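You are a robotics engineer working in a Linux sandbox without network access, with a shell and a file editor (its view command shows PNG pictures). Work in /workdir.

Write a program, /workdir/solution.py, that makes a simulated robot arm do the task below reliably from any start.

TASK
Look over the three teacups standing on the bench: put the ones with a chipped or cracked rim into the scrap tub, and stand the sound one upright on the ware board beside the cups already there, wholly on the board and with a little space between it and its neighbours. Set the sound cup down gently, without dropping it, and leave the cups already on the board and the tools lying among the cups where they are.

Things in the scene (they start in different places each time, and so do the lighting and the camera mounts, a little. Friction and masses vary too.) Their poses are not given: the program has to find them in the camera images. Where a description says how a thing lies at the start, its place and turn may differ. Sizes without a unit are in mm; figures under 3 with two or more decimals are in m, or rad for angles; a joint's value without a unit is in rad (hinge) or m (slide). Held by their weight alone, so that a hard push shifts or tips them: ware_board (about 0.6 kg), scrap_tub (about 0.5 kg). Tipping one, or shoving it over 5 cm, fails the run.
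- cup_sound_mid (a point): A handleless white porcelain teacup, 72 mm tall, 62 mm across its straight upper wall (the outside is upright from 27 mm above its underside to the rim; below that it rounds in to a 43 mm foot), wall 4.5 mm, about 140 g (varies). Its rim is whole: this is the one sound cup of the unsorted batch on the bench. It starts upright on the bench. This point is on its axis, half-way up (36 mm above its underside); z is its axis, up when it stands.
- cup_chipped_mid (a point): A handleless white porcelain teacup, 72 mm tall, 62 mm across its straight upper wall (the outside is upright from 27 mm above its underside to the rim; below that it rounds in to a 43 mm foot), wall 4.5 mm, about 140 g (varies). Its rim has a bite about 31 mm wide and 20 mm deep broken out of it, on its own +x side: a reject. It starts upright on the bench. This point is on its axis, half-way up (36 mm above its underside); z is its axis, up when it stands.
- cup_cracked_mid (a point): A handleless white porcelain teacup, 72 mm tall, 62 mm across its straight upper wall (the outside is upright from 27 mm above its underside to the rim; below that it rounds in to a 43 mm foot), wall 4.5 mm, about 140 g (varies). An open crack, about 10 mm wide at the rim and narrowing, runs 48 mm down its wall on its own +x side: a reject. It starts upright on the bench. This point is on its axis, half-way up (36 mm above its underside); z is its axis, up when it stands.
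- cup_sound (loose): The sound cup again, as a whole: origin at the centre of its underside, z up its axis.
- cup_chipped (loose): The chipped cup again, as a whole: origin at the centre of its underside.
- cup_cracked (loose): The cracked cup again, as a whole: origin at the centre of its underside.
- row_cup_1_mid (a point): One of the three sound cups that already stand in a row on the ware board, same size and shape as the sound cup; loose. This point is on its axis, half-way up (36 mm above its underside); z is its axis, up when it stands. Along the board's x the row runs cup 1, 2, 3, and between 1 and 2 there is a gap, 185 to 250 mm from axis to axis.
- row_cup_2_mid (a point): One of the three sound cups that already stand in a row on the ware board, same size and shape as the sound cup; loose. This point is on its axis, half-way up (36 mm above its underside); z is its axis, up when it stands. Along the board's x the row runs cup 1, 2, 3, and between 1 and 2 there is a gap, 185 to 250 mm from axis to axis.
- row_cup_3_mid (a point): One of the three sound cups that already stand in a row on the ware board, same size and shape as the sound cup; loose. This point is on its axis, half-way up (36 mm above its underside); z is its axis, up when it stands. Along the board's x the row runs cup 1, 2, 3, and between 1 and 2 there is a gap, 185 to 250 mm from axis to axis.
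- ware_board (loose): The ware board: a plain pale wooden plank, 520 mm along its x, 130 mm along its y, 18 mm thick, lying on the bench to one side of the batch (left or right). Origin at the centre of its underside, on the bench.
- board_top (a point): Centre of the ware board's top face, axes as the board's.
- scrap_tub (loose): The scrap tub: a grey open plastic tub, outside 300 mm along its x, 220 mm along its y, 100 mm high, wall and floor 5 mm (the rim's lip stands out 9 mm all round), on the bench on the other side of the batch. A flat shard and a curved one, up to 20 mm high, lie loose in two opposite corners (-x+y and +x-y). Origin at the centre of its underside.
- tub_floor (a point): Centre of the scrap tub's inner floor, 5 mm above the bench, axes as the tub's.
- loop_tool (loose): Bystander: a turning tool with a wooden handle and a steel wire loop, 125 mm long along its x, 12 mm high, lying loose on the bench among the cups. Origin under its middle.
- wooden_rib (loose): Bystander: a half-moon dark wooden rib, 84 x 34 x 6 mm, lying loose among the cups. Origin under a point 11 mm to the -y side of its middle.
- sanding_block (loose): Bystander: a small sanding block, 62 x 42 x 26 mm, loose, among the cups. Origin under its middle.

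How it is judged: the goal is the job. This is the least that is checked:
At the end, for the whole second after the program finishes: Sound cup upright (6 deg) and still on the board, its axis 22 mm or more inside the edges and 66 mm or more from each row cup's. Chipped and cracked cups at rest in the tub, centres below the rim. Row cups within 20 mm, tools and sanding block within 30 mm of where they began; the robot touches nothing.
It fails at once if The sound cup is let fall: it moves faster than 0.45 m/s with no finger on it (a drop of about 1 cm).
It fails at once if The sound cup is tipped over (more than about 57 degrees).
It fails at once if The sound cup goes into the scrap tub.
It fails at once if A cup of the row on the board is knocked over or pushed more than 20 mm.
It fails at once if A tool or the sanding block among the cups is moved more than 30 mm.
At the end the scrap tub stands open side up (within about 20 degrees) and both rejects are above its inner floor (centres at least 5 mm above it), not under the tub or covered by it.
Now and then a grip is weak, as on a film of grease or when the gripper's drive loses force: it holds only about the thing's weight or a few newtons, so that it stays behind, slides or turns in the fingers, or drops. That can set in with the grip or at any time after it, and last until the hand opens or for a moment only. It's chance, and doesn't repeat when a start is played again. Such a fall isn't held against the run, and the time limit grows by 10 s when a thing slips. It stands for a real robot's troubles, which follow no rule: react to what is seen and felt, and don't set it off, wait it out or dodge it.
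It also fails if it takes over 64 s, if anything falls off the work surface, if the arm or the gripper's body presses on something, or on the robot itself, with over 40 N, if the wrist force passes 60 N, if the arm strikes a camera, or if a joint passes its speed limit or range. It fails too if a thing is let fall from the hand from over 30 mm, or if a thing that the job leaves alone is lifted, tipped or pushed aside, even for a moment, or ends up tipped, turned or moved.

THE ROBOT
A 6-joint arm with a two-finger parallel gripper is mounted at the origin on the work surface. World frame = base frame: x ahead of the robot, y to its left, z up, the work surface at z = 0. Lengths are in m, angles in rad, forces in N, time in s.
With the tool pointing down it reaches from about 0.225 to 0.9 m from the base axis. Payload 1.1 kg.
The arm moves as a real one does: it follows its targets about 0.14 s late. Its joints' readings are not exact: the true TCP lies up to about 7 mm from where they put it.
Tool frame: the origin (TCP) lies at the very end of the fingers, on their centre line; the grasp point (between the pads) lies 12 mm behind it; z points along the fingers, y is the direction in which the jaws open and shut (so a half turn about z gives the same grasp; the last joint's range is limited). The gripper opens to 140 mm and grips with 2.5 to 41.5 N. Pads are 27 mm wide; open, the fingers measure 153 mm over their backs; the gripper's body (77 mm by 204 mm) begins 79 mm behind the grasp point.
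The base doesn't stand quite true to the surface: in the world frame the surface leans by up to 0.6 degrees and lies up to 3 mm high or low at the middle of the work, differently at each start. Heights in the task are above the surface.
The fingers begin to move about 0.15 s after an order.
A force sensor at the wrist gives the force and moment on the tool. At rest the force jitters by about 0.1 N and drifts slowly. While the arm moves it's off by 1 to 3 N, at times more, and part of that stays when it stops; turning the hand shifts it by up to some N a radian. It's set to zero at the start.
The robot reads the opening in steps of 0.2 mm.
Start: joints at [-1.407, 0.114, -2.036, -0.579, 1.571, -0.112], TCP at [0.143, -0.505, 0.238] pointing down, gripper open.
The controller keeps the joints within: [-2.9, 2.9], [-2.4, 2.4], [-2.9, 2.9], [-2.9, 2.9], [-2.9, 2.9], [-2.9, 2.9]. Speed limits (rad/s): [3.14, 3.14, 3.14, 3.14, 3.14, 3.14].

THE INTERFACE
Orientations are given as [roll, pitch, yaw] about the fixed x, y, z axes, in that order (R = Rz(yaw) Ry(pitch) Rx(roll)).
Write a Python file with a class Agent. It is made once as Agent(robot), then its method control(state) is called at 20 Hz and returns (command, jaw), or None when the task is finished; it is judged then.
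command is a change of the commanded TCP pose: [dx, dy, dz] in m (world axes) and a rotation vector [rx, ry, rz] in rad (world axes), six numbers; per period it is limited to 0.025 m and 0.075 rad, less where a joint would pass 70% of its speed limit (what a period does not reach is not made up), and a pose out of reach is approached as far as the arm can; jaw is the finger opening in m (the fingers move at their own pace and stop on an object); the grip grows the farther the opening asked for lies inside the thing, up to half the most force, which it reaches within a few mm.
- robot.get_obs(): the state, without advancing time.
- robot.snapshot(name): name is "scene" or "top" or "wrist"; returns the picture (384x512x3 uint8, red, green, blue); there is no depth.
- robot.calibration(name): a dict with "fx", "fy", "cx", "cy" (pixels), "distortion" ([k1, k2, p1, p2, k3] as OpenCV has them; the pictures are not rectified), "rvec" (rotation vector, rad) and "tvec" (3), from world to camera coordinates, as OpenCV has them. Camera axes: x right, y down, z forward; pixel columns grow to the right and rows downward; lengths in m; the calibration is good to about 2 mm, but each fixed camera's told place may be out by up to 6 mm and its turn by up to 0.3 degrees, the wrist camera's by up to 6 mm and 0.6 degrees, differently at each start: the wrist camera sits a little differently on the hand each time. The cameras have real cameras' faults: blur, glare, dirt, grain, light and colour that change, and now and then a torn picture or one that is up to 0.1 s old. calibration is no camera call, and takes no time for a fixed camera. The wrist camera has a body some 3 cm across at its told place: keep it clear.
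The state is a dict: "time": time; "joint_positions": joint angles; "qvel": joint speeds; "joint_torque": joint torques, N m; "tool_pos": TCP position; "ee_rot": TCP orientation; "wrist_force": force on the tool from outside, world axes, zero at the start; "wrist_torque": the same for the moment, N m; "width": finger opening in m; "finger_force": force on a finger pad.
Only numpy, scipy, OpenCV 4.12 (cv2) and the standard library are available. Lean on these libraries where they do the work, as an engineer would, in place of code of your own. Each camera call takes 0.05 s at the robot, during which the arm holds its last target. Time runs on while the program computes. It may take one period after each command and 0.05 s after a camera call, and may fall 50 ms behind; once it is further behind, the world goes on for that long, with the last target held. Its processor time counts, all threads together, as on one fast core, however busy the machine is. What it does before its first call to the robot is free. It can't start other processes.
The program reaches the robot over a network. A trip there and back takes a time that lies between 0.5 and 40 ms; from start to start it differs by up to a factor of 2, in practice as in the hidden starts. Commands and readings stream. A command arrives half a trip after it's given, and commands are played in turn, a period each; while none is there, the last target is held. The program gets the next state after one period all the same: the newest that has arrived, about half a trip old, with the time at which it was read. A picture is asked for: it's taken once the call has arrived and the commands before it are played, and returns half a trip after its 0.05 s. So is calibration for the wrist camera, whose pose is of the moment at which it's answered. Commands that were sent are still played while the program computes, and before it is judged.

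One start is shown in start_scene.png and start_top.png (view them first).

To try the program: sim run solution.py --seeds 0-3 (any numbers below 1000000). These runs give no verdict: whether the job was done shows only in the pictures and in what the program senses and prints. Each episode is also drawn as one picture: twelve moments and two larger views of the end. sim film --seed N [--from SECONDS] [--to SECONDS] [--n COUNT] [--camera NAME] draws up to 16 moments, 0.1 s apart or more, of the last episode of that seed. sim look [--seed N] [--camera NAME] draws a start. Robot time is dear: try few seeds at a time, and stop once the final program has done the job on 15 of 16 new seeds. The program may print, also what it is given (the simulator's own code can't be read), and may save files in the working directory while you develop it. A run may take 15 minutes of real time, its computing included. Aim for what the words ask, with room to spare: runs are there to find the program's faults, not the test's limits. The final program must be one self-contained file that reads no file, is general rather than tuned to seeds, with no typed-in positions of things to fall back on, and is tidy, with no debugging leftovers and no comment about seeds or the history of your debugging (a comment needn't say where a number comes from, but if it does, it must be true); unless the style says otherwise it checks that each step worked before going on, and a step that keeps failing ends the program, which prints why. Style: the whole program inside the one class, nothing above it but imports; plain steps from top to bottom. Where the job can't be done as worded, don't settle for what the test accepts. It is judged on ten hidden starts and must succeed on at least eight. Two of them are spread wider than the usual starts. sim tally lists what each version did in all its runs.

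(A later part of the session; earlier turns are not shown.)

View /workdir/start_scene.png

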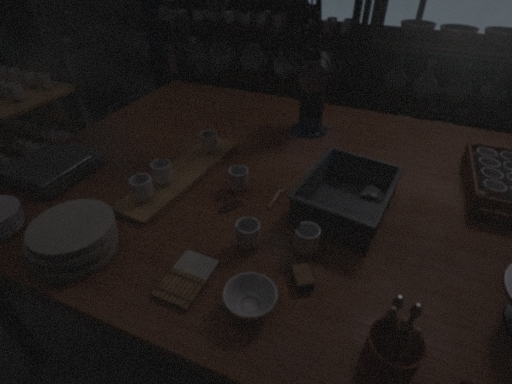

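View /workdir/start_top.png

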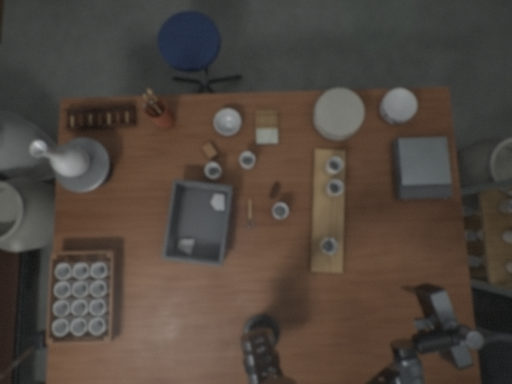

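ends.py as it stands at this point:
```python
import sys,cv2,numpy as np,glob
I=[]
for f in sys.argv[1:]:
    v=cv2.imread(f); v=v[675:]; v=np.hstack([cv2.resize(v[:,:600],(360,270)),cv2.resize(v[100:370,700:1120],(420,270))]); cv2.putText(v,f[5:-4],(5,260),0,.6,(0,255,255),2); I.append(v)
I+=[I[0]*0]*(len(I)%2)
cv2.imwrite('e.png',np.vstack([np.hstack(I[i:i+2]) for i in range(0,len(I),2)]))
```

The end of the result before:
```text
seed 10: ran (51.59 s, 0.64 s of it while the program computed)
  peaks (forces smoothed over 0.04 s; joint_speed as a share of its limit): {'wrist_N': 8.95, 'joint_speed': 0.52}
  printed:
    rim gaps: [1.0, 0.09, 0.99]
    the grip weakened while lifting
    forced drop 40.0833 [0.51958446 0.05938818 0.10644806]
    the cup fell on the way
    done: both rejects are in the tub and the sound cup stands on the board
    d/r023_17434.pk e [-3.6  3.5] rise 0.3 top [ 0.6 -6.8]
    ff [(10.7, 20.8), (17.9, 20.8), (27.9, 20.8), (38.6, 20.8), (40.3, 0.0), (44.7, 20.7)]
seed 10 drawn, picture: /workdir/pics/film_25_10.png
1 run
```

```bash
cd /workdir; sim run solution.py --seeds 200-207 | grep -v -e drawn -e printed; python3 ends.py pics/film_*_20[0-7].png
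```

View /workdir/e.png

```text
seed 200: ran (48.52 s, 0.69 s of it while the program computed)
  peaks (forces smoothed over 0.04 s; joint_speed as a share of its limit): {'wrist_N': 6.69, 'joint_speed': 0.33}
    rim gaps: [1.0, 0.14, 1.0]
    the grip weakened while lifting
    done: both rejects are in the tub and the sound cup stands on the board
seed 201: ran (43.07 s, 0.59 s of it while the program computed)
  peaks (forces smoothed over 0.04 s; joint_speed as a share of its limit): {'wrist_N': 6.31, 'joint_speed': 0.35}
    rim gaps: [0.18, 1.0, 0.99]
    done: both rejects are in the tub and the sound cup stands on the board
seed 202: ran (42.23 s, 0.61 s of it while the program computed)
  peaks (forces smoothed over 0.04 s; joint_speed as a share of its limit): {'wrist_N': 7.61, 'joint_speed': 0.4}
    rim gaps: [1.0, 1.0, 0.21]
    done: both rejects are in the tub and the sound cup stands on the board
seed 203: ran (40.81 s, 0.53 s of it while the program computed)
  peaks (forces smoothed over 0.04 s; joint_speed as a share of its limit): {'wrist_N': 7.05, 'joint_speed': 0.43}
    rim gaps: [0.27, 0.87, 1.0]
    done: both rejects are in the tub and the sound cup stands on the board
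seed 204: ran (40.12 s, 0.57 s of it while the program computed)
  peaks (forces smoothed over 0.04 s; joint_speed as a share of its limit): {'wrist_N': 7.14, 'joint_speed': 0.51}
    rim gaps: [0.92, 0.98, 0.05]
    done: both rejects are in the tub and the sound cup stands on the board
seed 205: ran (41.59 s, 0.62 s of it while the program computed)
  peaks (forces smoothed over 0.04 s; joint_speed as a share of its limit): {'wrist_N': 7.17, 'joint_speed': 0.38}
    rim gaps: [0.97, 0.18, 1.0]
    done: both rejects are in the tub and the sound cup stands on the board
seed 206: ran (43.01 s, 0.58 s of it while the program computed)
  peaks (forces smoothed over 0.04 s; joint_speed as a share of its limit): {'wrist_N': 8.36, 'joint_speed': 0.62}
    rim gaps: [1.0, 0.22, 1.0]
    done: both rejects are in the tub and the sound cup stands on the board
seed 207: ran (39.68 s, 0.61 s of it while the program computed)
  peaks (forces smoothed over 0.04 s; joint_speed as a share of its limit): {'wrist_N': 5.4, 'joint_speed': 0.5}
    rim gaps: [0.89, 0.07, 1.0]
    done: both rejects are in the tub and the sound cup stands on the board
8 run
```

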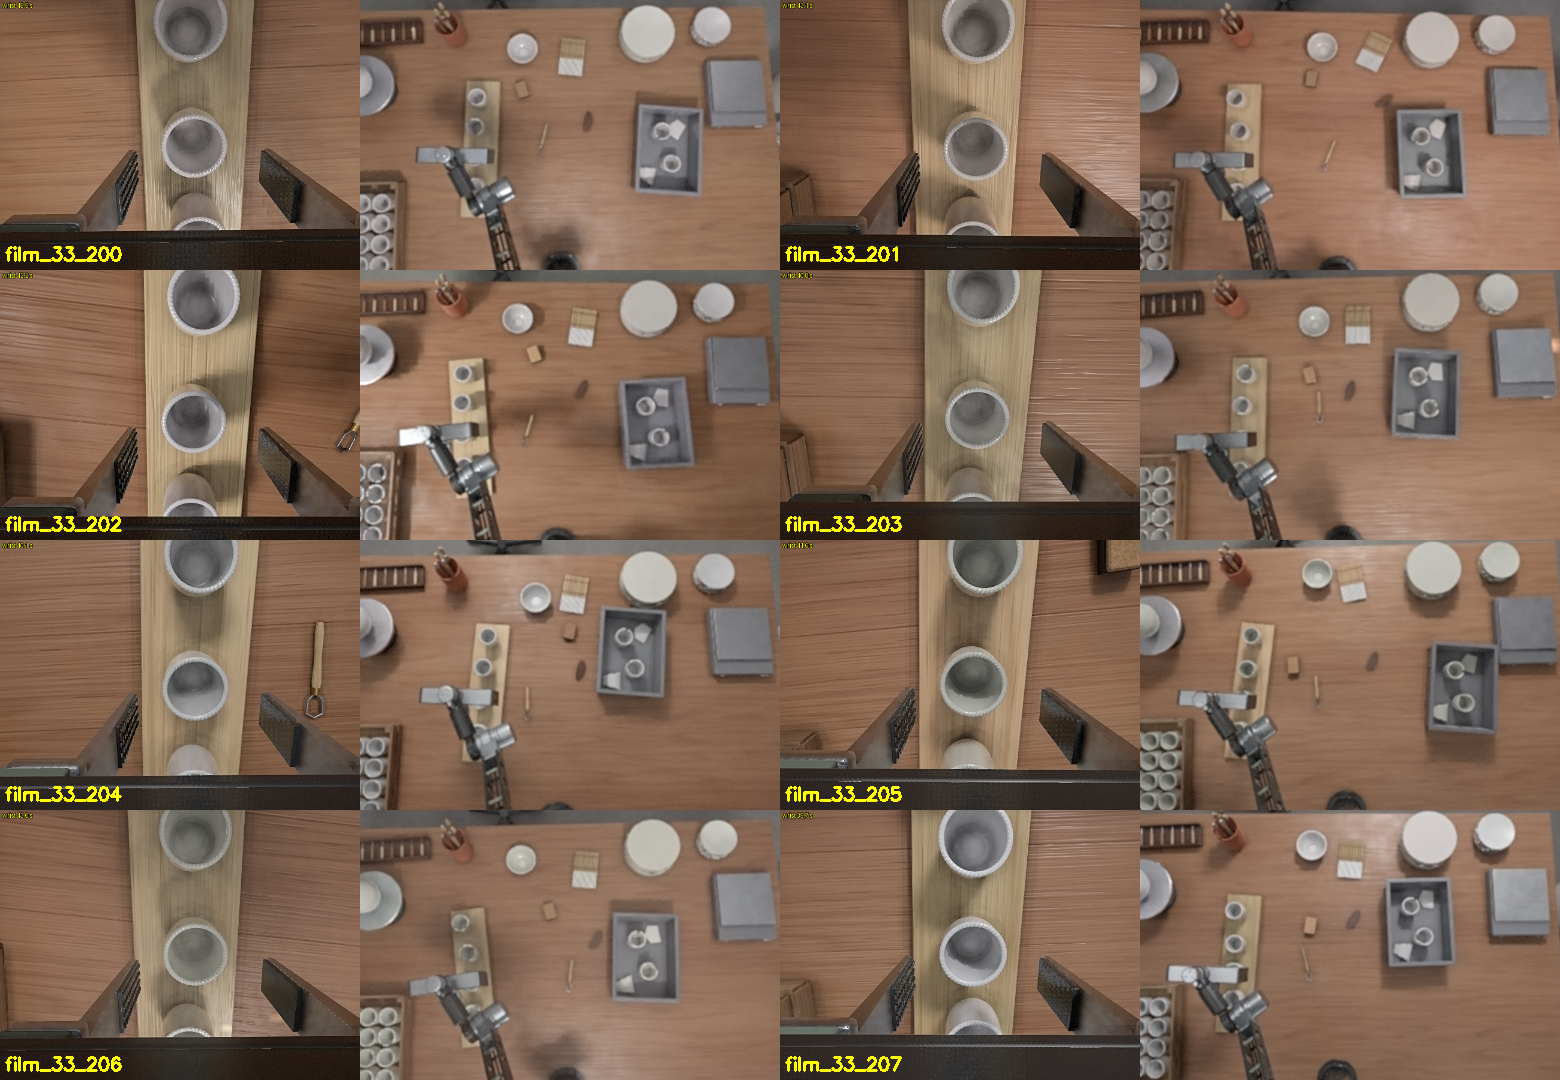

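```bash
cd /workdir; sim run solution.py --seeds 208-215 | grep -v -e drawn -e printed; python3 ends.py pics/film_*_20[89].png pics/film_*_21[0-5].png
python3 - <<'E'
import cv2,glob,numpy as np
I=[]
for f in sorted(glob.glob('pics/film_*_2[01]?.png'),key=lambda f:f[-7:]):
    v=cv2.imread(f); a=v[:225,:300].astype(int); b=v[450:675,900:1200].astype(int)
    I.append(cv2.resize((128+2*(b-a)).clip(0,255).astype('u1')[40:200,30:290],(390,240)))
cv2.imwrite('m.png',np.vstack([np.hstack(I[i:i+4]) for i in range(0,16,4)]))
E
```

View /workdir/e.png

View /workdir/m.png

```text
seed 208: ran (48.86 s, 0.61 s of it while the program computed)
  peaks (forces smoothed over 0.04 s; joint_speed as a share of its limit): {'wrist_N': 6.85, 'joint_speed': 0.35}
    rim gaps: [1.0, 0.25, 1.0]
    the grip weakened while lifting
    done: both rejects are in the tub and the sound cup stands on the board
seed 209: ran (40.38 s, 0.65 s of it while the program computed)
  peaks (forces smoothed over 0.04 s; joint_speed as a share of its limit): {'wrist_N': 7.37, 'joint_speed': 0.58}
    rim gaps: [0.95, 0.99, 0.05]
    done: both rejects are in the tub and the sound cup stands on the board
seed 210: ran (43.78 s, 0.55 s of it while the program computed)
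  peaks (forces smoothed over 0.04 s; joint_speed as a share of its limit): {'wrist_N': 6.55, 'joint_speed': 0.45}
    rim gaps: [1.0, 0.09, 1.0]
    done: both rejects are in the tub and the sound cup stands on the board
seed 211: ran (47.91 s, 0.56 s of it while the program computed)
  peaks (forces smoothed over 0.04 s; joint_speed as a share of its limit): {'wrist_N': 6.19, 'joint_speed': 0.52}
    rim gaps: [1.0, 1.0, 0.08]
    the grip weakened while lifting
    done: both rejects are in the tub and the sound cup stands on the board
seed 212: ran (55.71 s, 0.6 s of it while the program computed)
  peaks (forces smoothed over 0.04 s; joint_speed as a share of its limit): {'wrist_N': 8.1, 'joint_speed': 0.42}
    rim gaps: [1.0, 0.26, 1.0]
    the grip weakened while lifting
    the grip weakened while lifting
    done: both rejects are in the tub and the sound cup stands on the board
seed 213: ran (43.78 s, 0.66 s of it while the program computed)
  peaks (forces smoothed over 0.04 s; joint_speed as a share of its limit): {'wrist_N': 6.49, 'joint_speed': 0.53}
    rim gaps: [0.99, 1.0, 0.03]
    done: both rejects are in the tub and the sound cup stands on the board
seed 214: ran (43.43 s, 0.62 s of it while the program computed)
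  peaks (forces smoothed over 0.04 s; joint_speed as a share of its limit): {'wrist_N': 8.72, 'joint_speed': 0.51}
    rim gaps: [0.04, 1.0, 1.0]
    done: both rejects are in the tub and the sound cup stands on the board
seed 215: ran (42.54 s, 0.57 s of it while the program computed)
  peaks (forces smoothed over 0.04 s; joint_speed as a share of its limit): {'wrist_N': 7.15, 'joint_speed': 0.54}
    rim gaps: [1.0, 0.06, 1.0]
    done: both rejects are in the tub and the sound cup stands on the board
8 run
```

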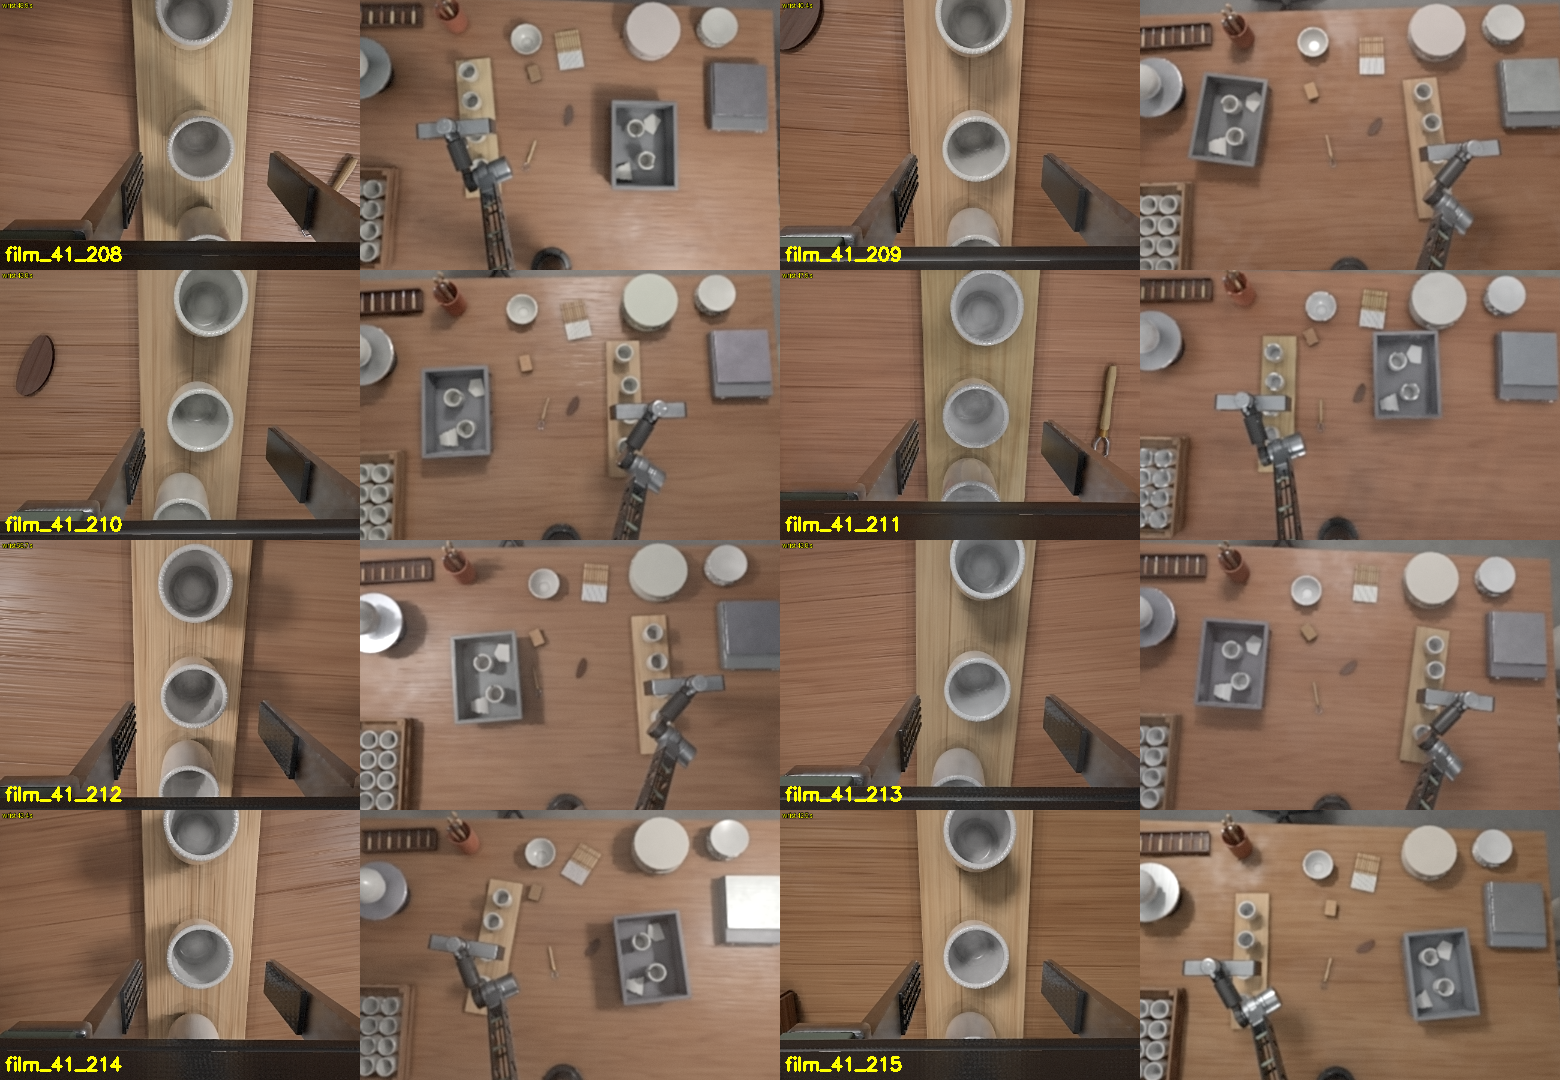

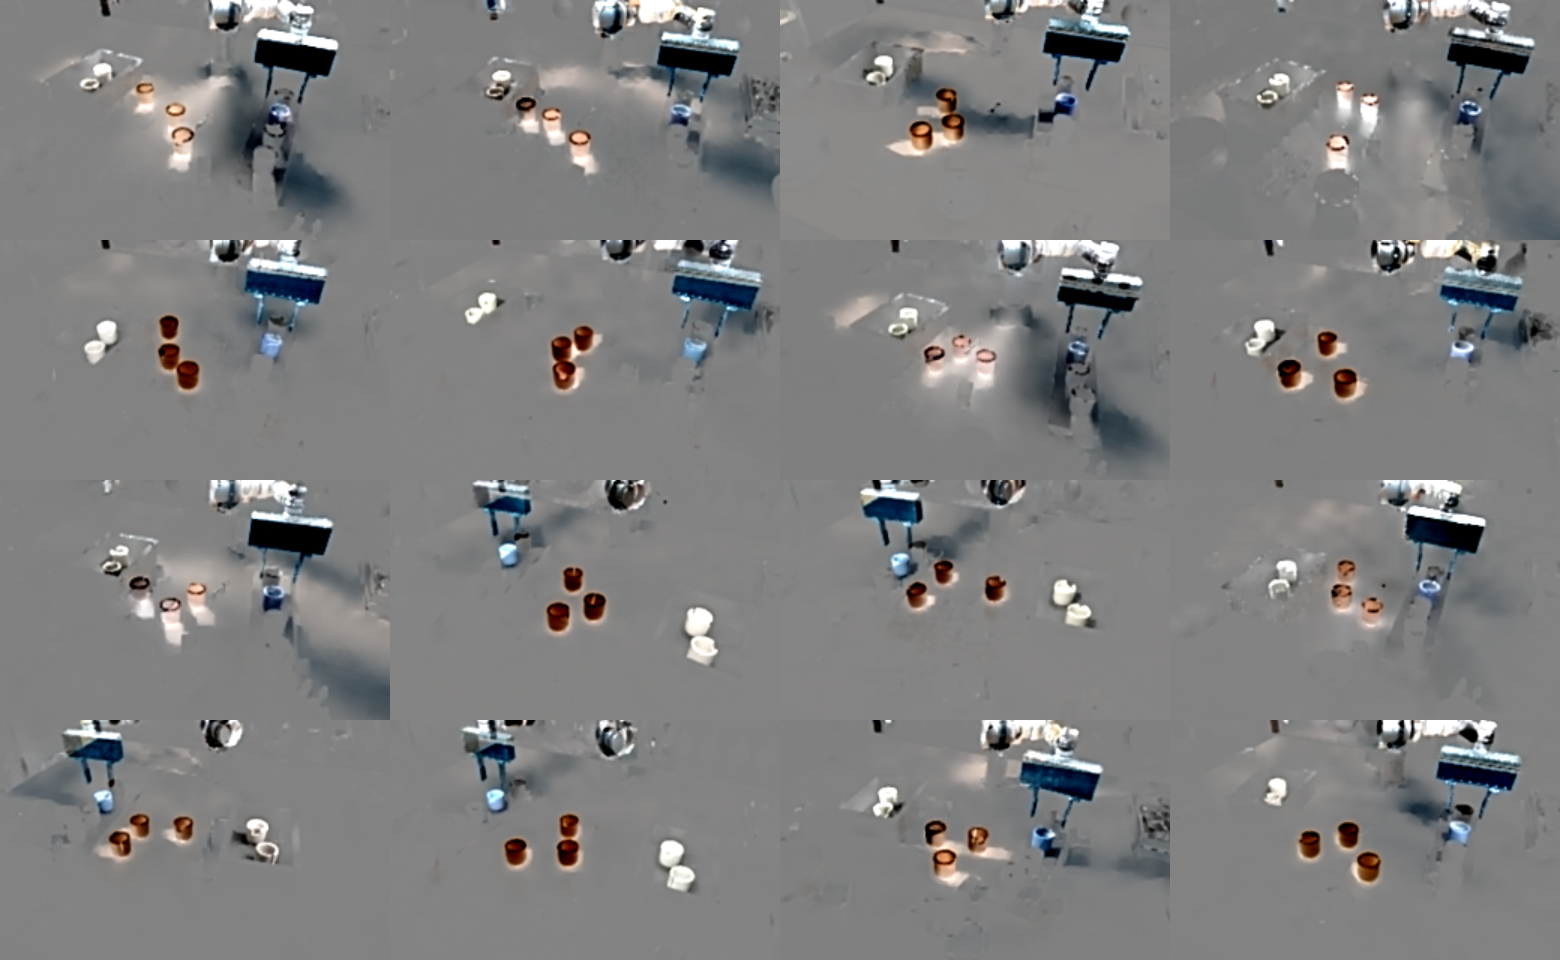

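```bash
cd /workdir; sim tally | tail -20; sed -n 1,260p solution.py; grep -n "print(" solution.py
```

```text
versions 1-1: 1 runs
version 2, probe.py: 3 runs, on seeds 0-2; peak wrist force 2 N, highest fall 0 mm, largest shift of a thing to be left alone 0 mm
version 3, dev.py: 2 runs, on seeds 3-4; peak wrist force 12 N, highest fall 0 mm, largest shift of a thing to be left alone 0 mm
version 4, dev.py: 4 runs, on seeds 5-8; peak wrist force 14 N, highest fall 0 mm, largest shift of a thing to be left alone 0 mm
version 5, dev.py: 8 runs, on seeds 9-16; peak wrist force 20 N, highest fall 0 mm, largest shift of a thing to be left alone 0 mm
version 6, dev.py: 1 runs, on seeds 3; peak wrist force 9 N, highest fall 93 mm, largest shift of a thing to be left alone 0 mm
version 7, dev.py: 1 runs, on seeds 8; peak wrist force 3 N, highest fall 1 mm, largest shift of a thing to be left alone 0 mm
version 8, dev.py: 1 runs, on seeds 8; peak wrist force 3 N, highest fall 2 mm, largest shift of a thing to be left alone 0 mm
version 9, dev.py: 1 runs, on seeds 13; peak wrist force 43 N, highest fall 0 mm, largest shift of a thing to be left alone 28 mm
version 10, dev.py: 1 runs, on seeds 1; peak wrist force 7 N, highest fall 10 mm, largest shift of a thing to be left alone 0 mm
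version 11, dev.py: 1 runs, on seeds 1; peak wrist force 3 N, highest fall 7 mm, largest shift of a thing to be left alone 0 mm
version 12, dev.py: 1 runs, on seeds 10; peak wrist force 9 N, highest fall 34 mm, largest shift of a thing to be left alone 0 mm
version 13, solution.py as it stands: 16 runs, on seeds 200-215; peak wrist force 9 N, highest fall 0 mm, largest shift of a thing to be left alone 0 mm
import cv2
import numpy as np
from scipy import ndimage, optimize
from scipy.spatial import distance
from scipy.spatial.transform import Rotation


class Agent:
    """Sorts three teacups: the rejects go into the tub, the sound one onto the ware board.

    The overhead camera finds tub, board and cups; the wrist camera inspects each rim and
    places each cup exactly. The steps are generators that yield one command per period.
    """

    CUP_R, CUP_H = 0.031, 0.072
    BOARD, BOARD_H = (0.520, 0.130), 0.018
    TUB, TUB_H, TUB_FLOOR = (0.318, 0.238), 0.100, 0.005  # outline with the lip
    TOOLS_H = 0.026
    GRIP_Z = 0.040  # fingertips above a standing cup's underside: clear of the tools
    LOOK_Z = 0.125  # fingertips while looking: clear of the tub
    WIDE, OPEN, SHUT = 0.140, 0.090, 0.050
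    CELL = 0.004  # of the overhead plan views
    PERIOD = 0.05

    def __init__(self, robot):
        self.robot = robot
        self.grid = np.moveaxis(np.mgrid[0.1:0.95:self.CELL, -0.68:0.68:self.CELL], 0, -1)
        self.state = robot.get_obs()
        self.pos = np.array(self.state["tool_pos"])  # pos, rot, yaw, tilt and jaw are as commanded
        self.rot = Rotation.from_euler("xyz", self.state["ee_rot"])
        self.yaw, self.tilt = self.state["ee_rot"][2], 0.0
        self.jaw = self.WIDE
        self.mount = self.rot.inv().apply(self.eye(robot.calibration("wrist")) - self.pos)
        self.hand_eye = np.zeros(2)  # error of the wrist camera's told place, turning with the hand
        self.rise = 0.0  # height of the bench as the wrist camera sees it
        self.top_error = np.zeros(2)  # from overhead-camera positions to wrist-camera positions
        self.steps = self.job()

    def control(self, state):
        self.state = state
        try:
            return next(self.steps, None)
        except RuntimeError as why:
            print("stopped:", why)
            return None

    # ---------------------------------------------------------------- the job

    def job(self):
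        self.survey_bench()
        yield from self.inspect_cups()
        sound = min(self.cups, key=lambda cup: cup["flaw"])
        rejects = [cup for cup in self.cups if cup is not sound]
        rejects.sort(key=lambda cup: np.linalg.norm(cup["xy"] - self.tub[:2]))
        for cup in rejects:
            yield from self.scrap(cup)
        yield from self.shelve(sound)
        print("done: both rejects are in the tub and the sound cup stands on the board")

    def survey_bench(self):
        """Finds tub, board, row cups, batch cups and other pale clutter from overhead."""
        for _ in range(3):
            lip, plank, rims = self.plan_views(self.TUB_H, self.BOARD_H, self.CUP_H)
            self.tub = self.find_rectangle(lip[..., 2] - lip[..., 0], self.TUB)
            self.board = self.find_rectangle(1.5 * plank[..., 1] - 0.5 * plank[..., 2], self.BOARD)
            rings = self.find_rings(rims)
            row = [p for p in rings if self.distance_to(self.board, self.BOARD, p) < -0.03][:3]
            self.row = np.array(sorted(row, key=lambda p: self.to_local(self.board, p)[0]))
            low, high = sorted((self.tub[1], self.board[1]))
            batch = [p for p in rings if low < p[1] < high and np.linalg.norm(p) < 0.87
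                     and self.distance_to(self.board, self.BOARD, p) > 0.015
                     and self.distance_to(self.tub, self.TUB, p) > 0.010][:3]
            if len(row) == 3 and len(batch) == 3:
                gaps = np.linalg.norm(np.diff(self.row, axis=0), axis=1)
                if 0.17 < gaps.max() < 0.27:
                    break
        else:
            raise RuntimeError("the overhead camera does not show three cups on the bench and a row with a gap")
        self.gap = self.to_local(self.board, self.row[gaps.argmax():][:2].mean(0))
        self.gap[1] = np.clip(self.gap[1], -0.01, 0.01)
        # base: height it rests at; axis: direction of its mouth if it lies; seen: sightings before it was touched
        self.cups = [dict(xy=p, top_xy=p, base=0.0, axis=None, seen=[], touched=False, flaw=0.0, flaw_angle=0.0)
                     for p in sorted(batch, key=lambda p: p[1])]

        to_batch = np.linalg.norm(self.grid[:, :, None] - batch, axis=-1).min(-1)
        blue, on_batch = rims[..., 2], to_batch < 0.048
        wood = cv2.medianBlur(np.uint8(40 * blue), 51) / np.float32(40)
        self.bare_bench = np.where(on_batch | (to_batch < 0.12) & (blue < wood), wood, blue)  # no batch, no shadows
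        pale = rims[..., 2] - rims[..., 0]
        clutter = self.grid[(pale > np.percentile(pale, (50, 92)).mean()) & ~on_batch]
        self.clutter = clutter[(self.distance_to(self.board, self.BOARD, clutter) > 0.02)
                               & (self.distance_to(self.tub, self.TUB, clutter) > 0.02)]

    def inspect_cups(self):
        """Views each rim from three sides, or until it shows a gap; exactly one rim must be whole."""
        approach = 0.8 * self.camera_over(self.cups[0]["xy"], -0.5)[:2] + 0.2 * self.pos[:2]
        yield from self.move([*approach, self.LOOK_Z + 0.04], -0.5, settle=False)
        for yaw, aside in ((-0.5, 0.035), (0.3, 0.05), (-1.0, 0.025)):  # other views if the first leave doubt
            for cup in self.cups:
                cup["flaw"], cup["views"] = 0.0, 0
                for offset in ((aside, 0), (0, aside), (0, -aside)):
                    yield from self.move(self.camera_over(cup["xy"], yaw, offset), yaw)
                    rims = [self.sight(cup), self.sight(cup)]
                    if not all(rims):
                        continue
                    cup["views"] += 1
                    gaps = np.minimum(rims[0]["gaps"], rims[1]["gaps"])  # a torn picture alone is no flaw
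                    if gaps.max() > cup["flaw"]:
                        cup["flaw"], cup["flaw_angle"] = float(gaps.max()), 2 * np.pi * gaps.argmax() / len(gaps)
                    if cup["flaw"] > 0.85 and sum(c["flaw"] > 0.85 for c in self.cups) < 3:
                        break
            best, second, _ = sorted(self.cups, key=lambda cup: cup["flaw"])
            print("rim gaps:", [round(cup["flaw"], 2) for cup in self.cups])
            if best["views"] >= 2 and best["flaw"] < second["flaw"] - 0.3 and second["flaw"] > 0.65:
                return
        raise RuntimeError("cannot tell which cup is the sound one")

    def scrap(self, cup):
        for _ in range(5):
            if (yield from self.pick(cup)):
                yield from self.deliver(cup, [self.spot_in_tub(cup)], self.TUB_FLOOR)
            yield from self.locate(cup)
            if cup["base"] == self.TUB_FLOOR:
                return
        raise RuntimeError("a reject could not be brought into the tub")

    def shelve(self, cup):
        for _ in range(5):
            if cup["axis"] is not None:
                yield from self.stand_up(cup)
            elif (yield from self.pick(cup)):
                yield from self.deliver(cup, self.way_to_gap(cup), self.BOARD_H, self.board[2])
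            yield from self.locate(cup)
            miss = np.abs(self.to_local(self.board, cup["xy"] - self.top_error) - self.gap)
            if cup["axis"] is None and miss.max() < 0.014:
                return
        raise RuntimeError("the sound cup could not be stood on the board")

    # ---------------------------------------------------------------- handling one cup

    def pick(self, cup):
        """Looks again and grips the cup across its wall; returns whether the grip is firm."""
        standing = cup["axis"] is None
        yaw = self.choose_yaw(cup) if standing else self.nearest_yaw(cup["axis"], cup["xy"])
        if not (yield from self.look(cup, yaw, self.sight if standing else self.sight_lying)):
            return False
        if standing:
            xy, height = cup["xy"], self.GRIP_Z
        else:
            xy, height = cup["xy"] + 0.008 * self.unit(cup["axis"]), self.CUP_R - 0.010
            yaw = self.nearest_yaw(cup["axis"], xy)
        self.jaw = self.OPEN
        yield from self.move([*xy, self.LOOK_Z], yaw)
        return (yield from self.grip(cup, [*xy, cup["base"] + height + 0.6 * self.rise]))

    def stand_up(self, cup):
        """Grips a lying cup with the hand leaning, turns it a quarter turn and stands it where it began."""
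        if not (yield from self.look(cup, self.nearest_yaw(cup["axis"], cup["xy"]), self.sight_lying)):
            return
        yaw = self.nearest_yaw(cup["axis"], cup["xy"])
        leans = np.radians([55, -35])  # the fourth joint lets the fingers point outwards only a little
        tilt, upright = leans if np.cos(yaw - cup["axis"]) > 0 else leans[::-1]
        point = np.r_[cup["xy"] + 0.012 * self.unit(cup["axis"]), cup["base"] + self.CUP_R + 0.6 * self.rise]
        point += self.facing(yaw, tilt).apply([0, 0, 0.012])
        home = np.r_[cup["top_xy"] + self.top_error, self.GRIP_Z + 0.6 * self.rise]
        turns = np.arctan2(home[1], home[0]) + np.linspace(-1.5, 1.5, 21)
        turn = max(turns, key=lambda y: min(self.hand_room(cup, home, y, upright), 0.04) - 0.01 * abs(y - turns[10]))
        if min(self.hand_room(cup, point, yaw, tilt), self.hand_room(cup, home, turn, upright)) < 0.01:
            raise RuntimeError("the sound cup has fallen over, and there is no room to stand it up")
        self.jaw = self.OPEN
        yield from self.move([*point[:2], self.LOOK_Z], yaw, tilt)
        if not (yield from self.grip(cup, point)):
            return
        cup["hang"], height = home[2], self.TUB_H + 0.06
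        for xy, y, t in ((point[:2], yaw, tilt), (home[:2], turn, tilt), (home[:2], turn, upright)):
            if not (yield from self.move([*xy, height], y, t, speed=0.27, settle=False, stop=self.empty)):
                cup["xy"] = self.state["tool_pos"][:2]
                return
        yield from self.set_down(cup, 0.0)

    def look(self, cup, yaw, *finders):
        """Holds the wrist camera above the cup; returns whether one of the finders sees it."""
        self.jaw = self.WIDE
        yield from self.move(self.camera_over(cup["xy"], yaw, (0.015, 0)), yaw)
        return any(find(cup) for find in finders * 2)

    def grip(self, cup, point):
        """Goes down to the point unless something is in the way, and closes the fingers gently."""
        cup["touched"] = True
        cup["hang"] = point[2] - cup["base"]  # how far it reaches below the fingertips
        free = self.state["wrist_force"][2]
        if not (yield from self.move(point, speed=0.15, stop=lambda: self.state["wrist_force"][2] > free + 9)):
            print("something is in the way of the fingers")
            return False
        yield from self.set_jaw(2 * self.CUP_R + 0.006)
        yield from self.set_jaw(self.SHUT)
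        if self.weak():
            print("the grip is not firm: letting go")
        return not self.weak()

    def deliver(self, cup, way, floor, yaw=None):
        """Lifts the cup, carries it along the way and sets it down; gives up when it is lost."""
        way = [self.detour(cup, way[0]), *way]
        height = self.tallest_along(cup, [self.pos[:2], *way]) + self.CUP_H + 0.008  # clear even if it slides
        if not (yield from self.move([*self.pos[:2], height], speed=0.25, settle=False, stop=self.weak)):
            print("the grip weakened while lifting")
            yield from self.wait(5)
            yield from self.set_down(cup, cup["base"])
            return
        bearing = np.arctan2(way[-1][1], way[-1][0])
        yaw = np.clip(self.yaw, bearing - 2.2, bearing + 2.2) if yaw is None else self.nearest_yaw(yaw, way[-1])
        for point in way:
            turn = None if point is way[0] else yaw
            if not (yield from self.move([*point, height], turn, speed=0.27, settle=False, stop=self.empty)):
                print("the cup fell on the way")
                cup["xy"] = self.state["tool_pos"][:2]
                return
        yield from self.set_down(cup, floor)

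    def set_down(self, cup, floor):
        """Lowers the cup until the floor is felt to carry it, however far it has slid in the fingers."""
        cup["xy"] = self.pos[:2]
        expected = floor + cup["hang"]
        start = min(self.pos[2], floor + self.CUP_H + 0.005)
        if not (yield from self.move([*self.pos[:2], start], speed=0.25, stop=self.empty)):
            return
        yield from self.wait(2)
        free, touch = self.state["wrist_force"][2], np.inf
        while self.pos[2] > expected - 0.012 and not self.empty():
            yield self.step([0, 0, -self.PERIOD * (0.03 if self.pos[2] > expected + 0.005 else 0.011)])
            if self.state["wrist_force"][2] > free + 3.0:
                yield self.step([0, 0, self.state["tool_pos"][2] - 0.001 - self.pos[2]])
                yield from self.wait(5)
                if self.state["wrist_force"][2] > free + 2.0 or touch - self.pos[2] < 0.003:
                    break  # the force stays, or, with a weak grip, it came again at the same height
                touch = self.pos[2]

    def locate(self, cup):
        """Lets go, backs off and finds out where the cup now is and how it lies."""
        yield from self.set_jaw(self.OPEN)
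        cup["base"], cup["axis"] = self.floor_at(cup["xy"]), None
        yield from self.move([*self.pos[:2], max(self.pos[2], self.LOOK_Z + cup["base"])], speed=0.3)
        if self.tilt:
            yield from self.move(self.pos, tilt=0.0)
        if not (self.sight(cup) or (yield from self.look(cup, self.yaw, self.sight, self.sight_lying))):
            yield from self.search(cup)
        cup["base"] = self.floor_at(cup["xy"])

    def search(self, cup):
        """Finds a stray cup as the brightest new spot in the overhead view, then looks at it closely."""
        bearing = np.arctan2(cup["xy"][1], cup["xy"][0])
        aside = self.unit(bearing - 0.9 if bearing > 0.3 or -0.3 < bearing < 0 else bearing + 0.9)  # out of view
        for _ in range(2):
            yield from self.move([*self.pos[:2], self.LOOK_Z + 0.03], settle=False)
            yield from self.move([*(0.3 * aside), self.LOOK_Z + 0.03], self.nearest_yaw(self.yaw, aside))
            change = self.plan_views(self.CUP_H)[0][..., 2] - self.bare_bench
            spots = self.contrast(cv2.GaussianBlur(change, (0, 0), 2), 0.016, 0.056)
            known = np.linalg.norm(self.grid[:, :, None] + self.top_error - self.others(cup), axis=-1).min(-1)
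            away = np.linalg.norm(self.grid - cup["xy"], axis=-1)
            spots *= (known > 0.05) * (np.linalg.norm(self.grid, axis=-1) > 0.36) / (1 + (away / 0.3) ** 2)
44:            print("stopped:", why)
58:        print("done: both rejects are in the tub and the sound cup stands on the board")
113:            print("rim gaps:", [round(cup["flaw"], 2) for cup in self.cups])
193:            print("something is in the way of the fingers")
198:            print("the grip is not firm: letting go")
206:            print("the grip weakened while lifting")
215:                print("the cup fell on the way")
```

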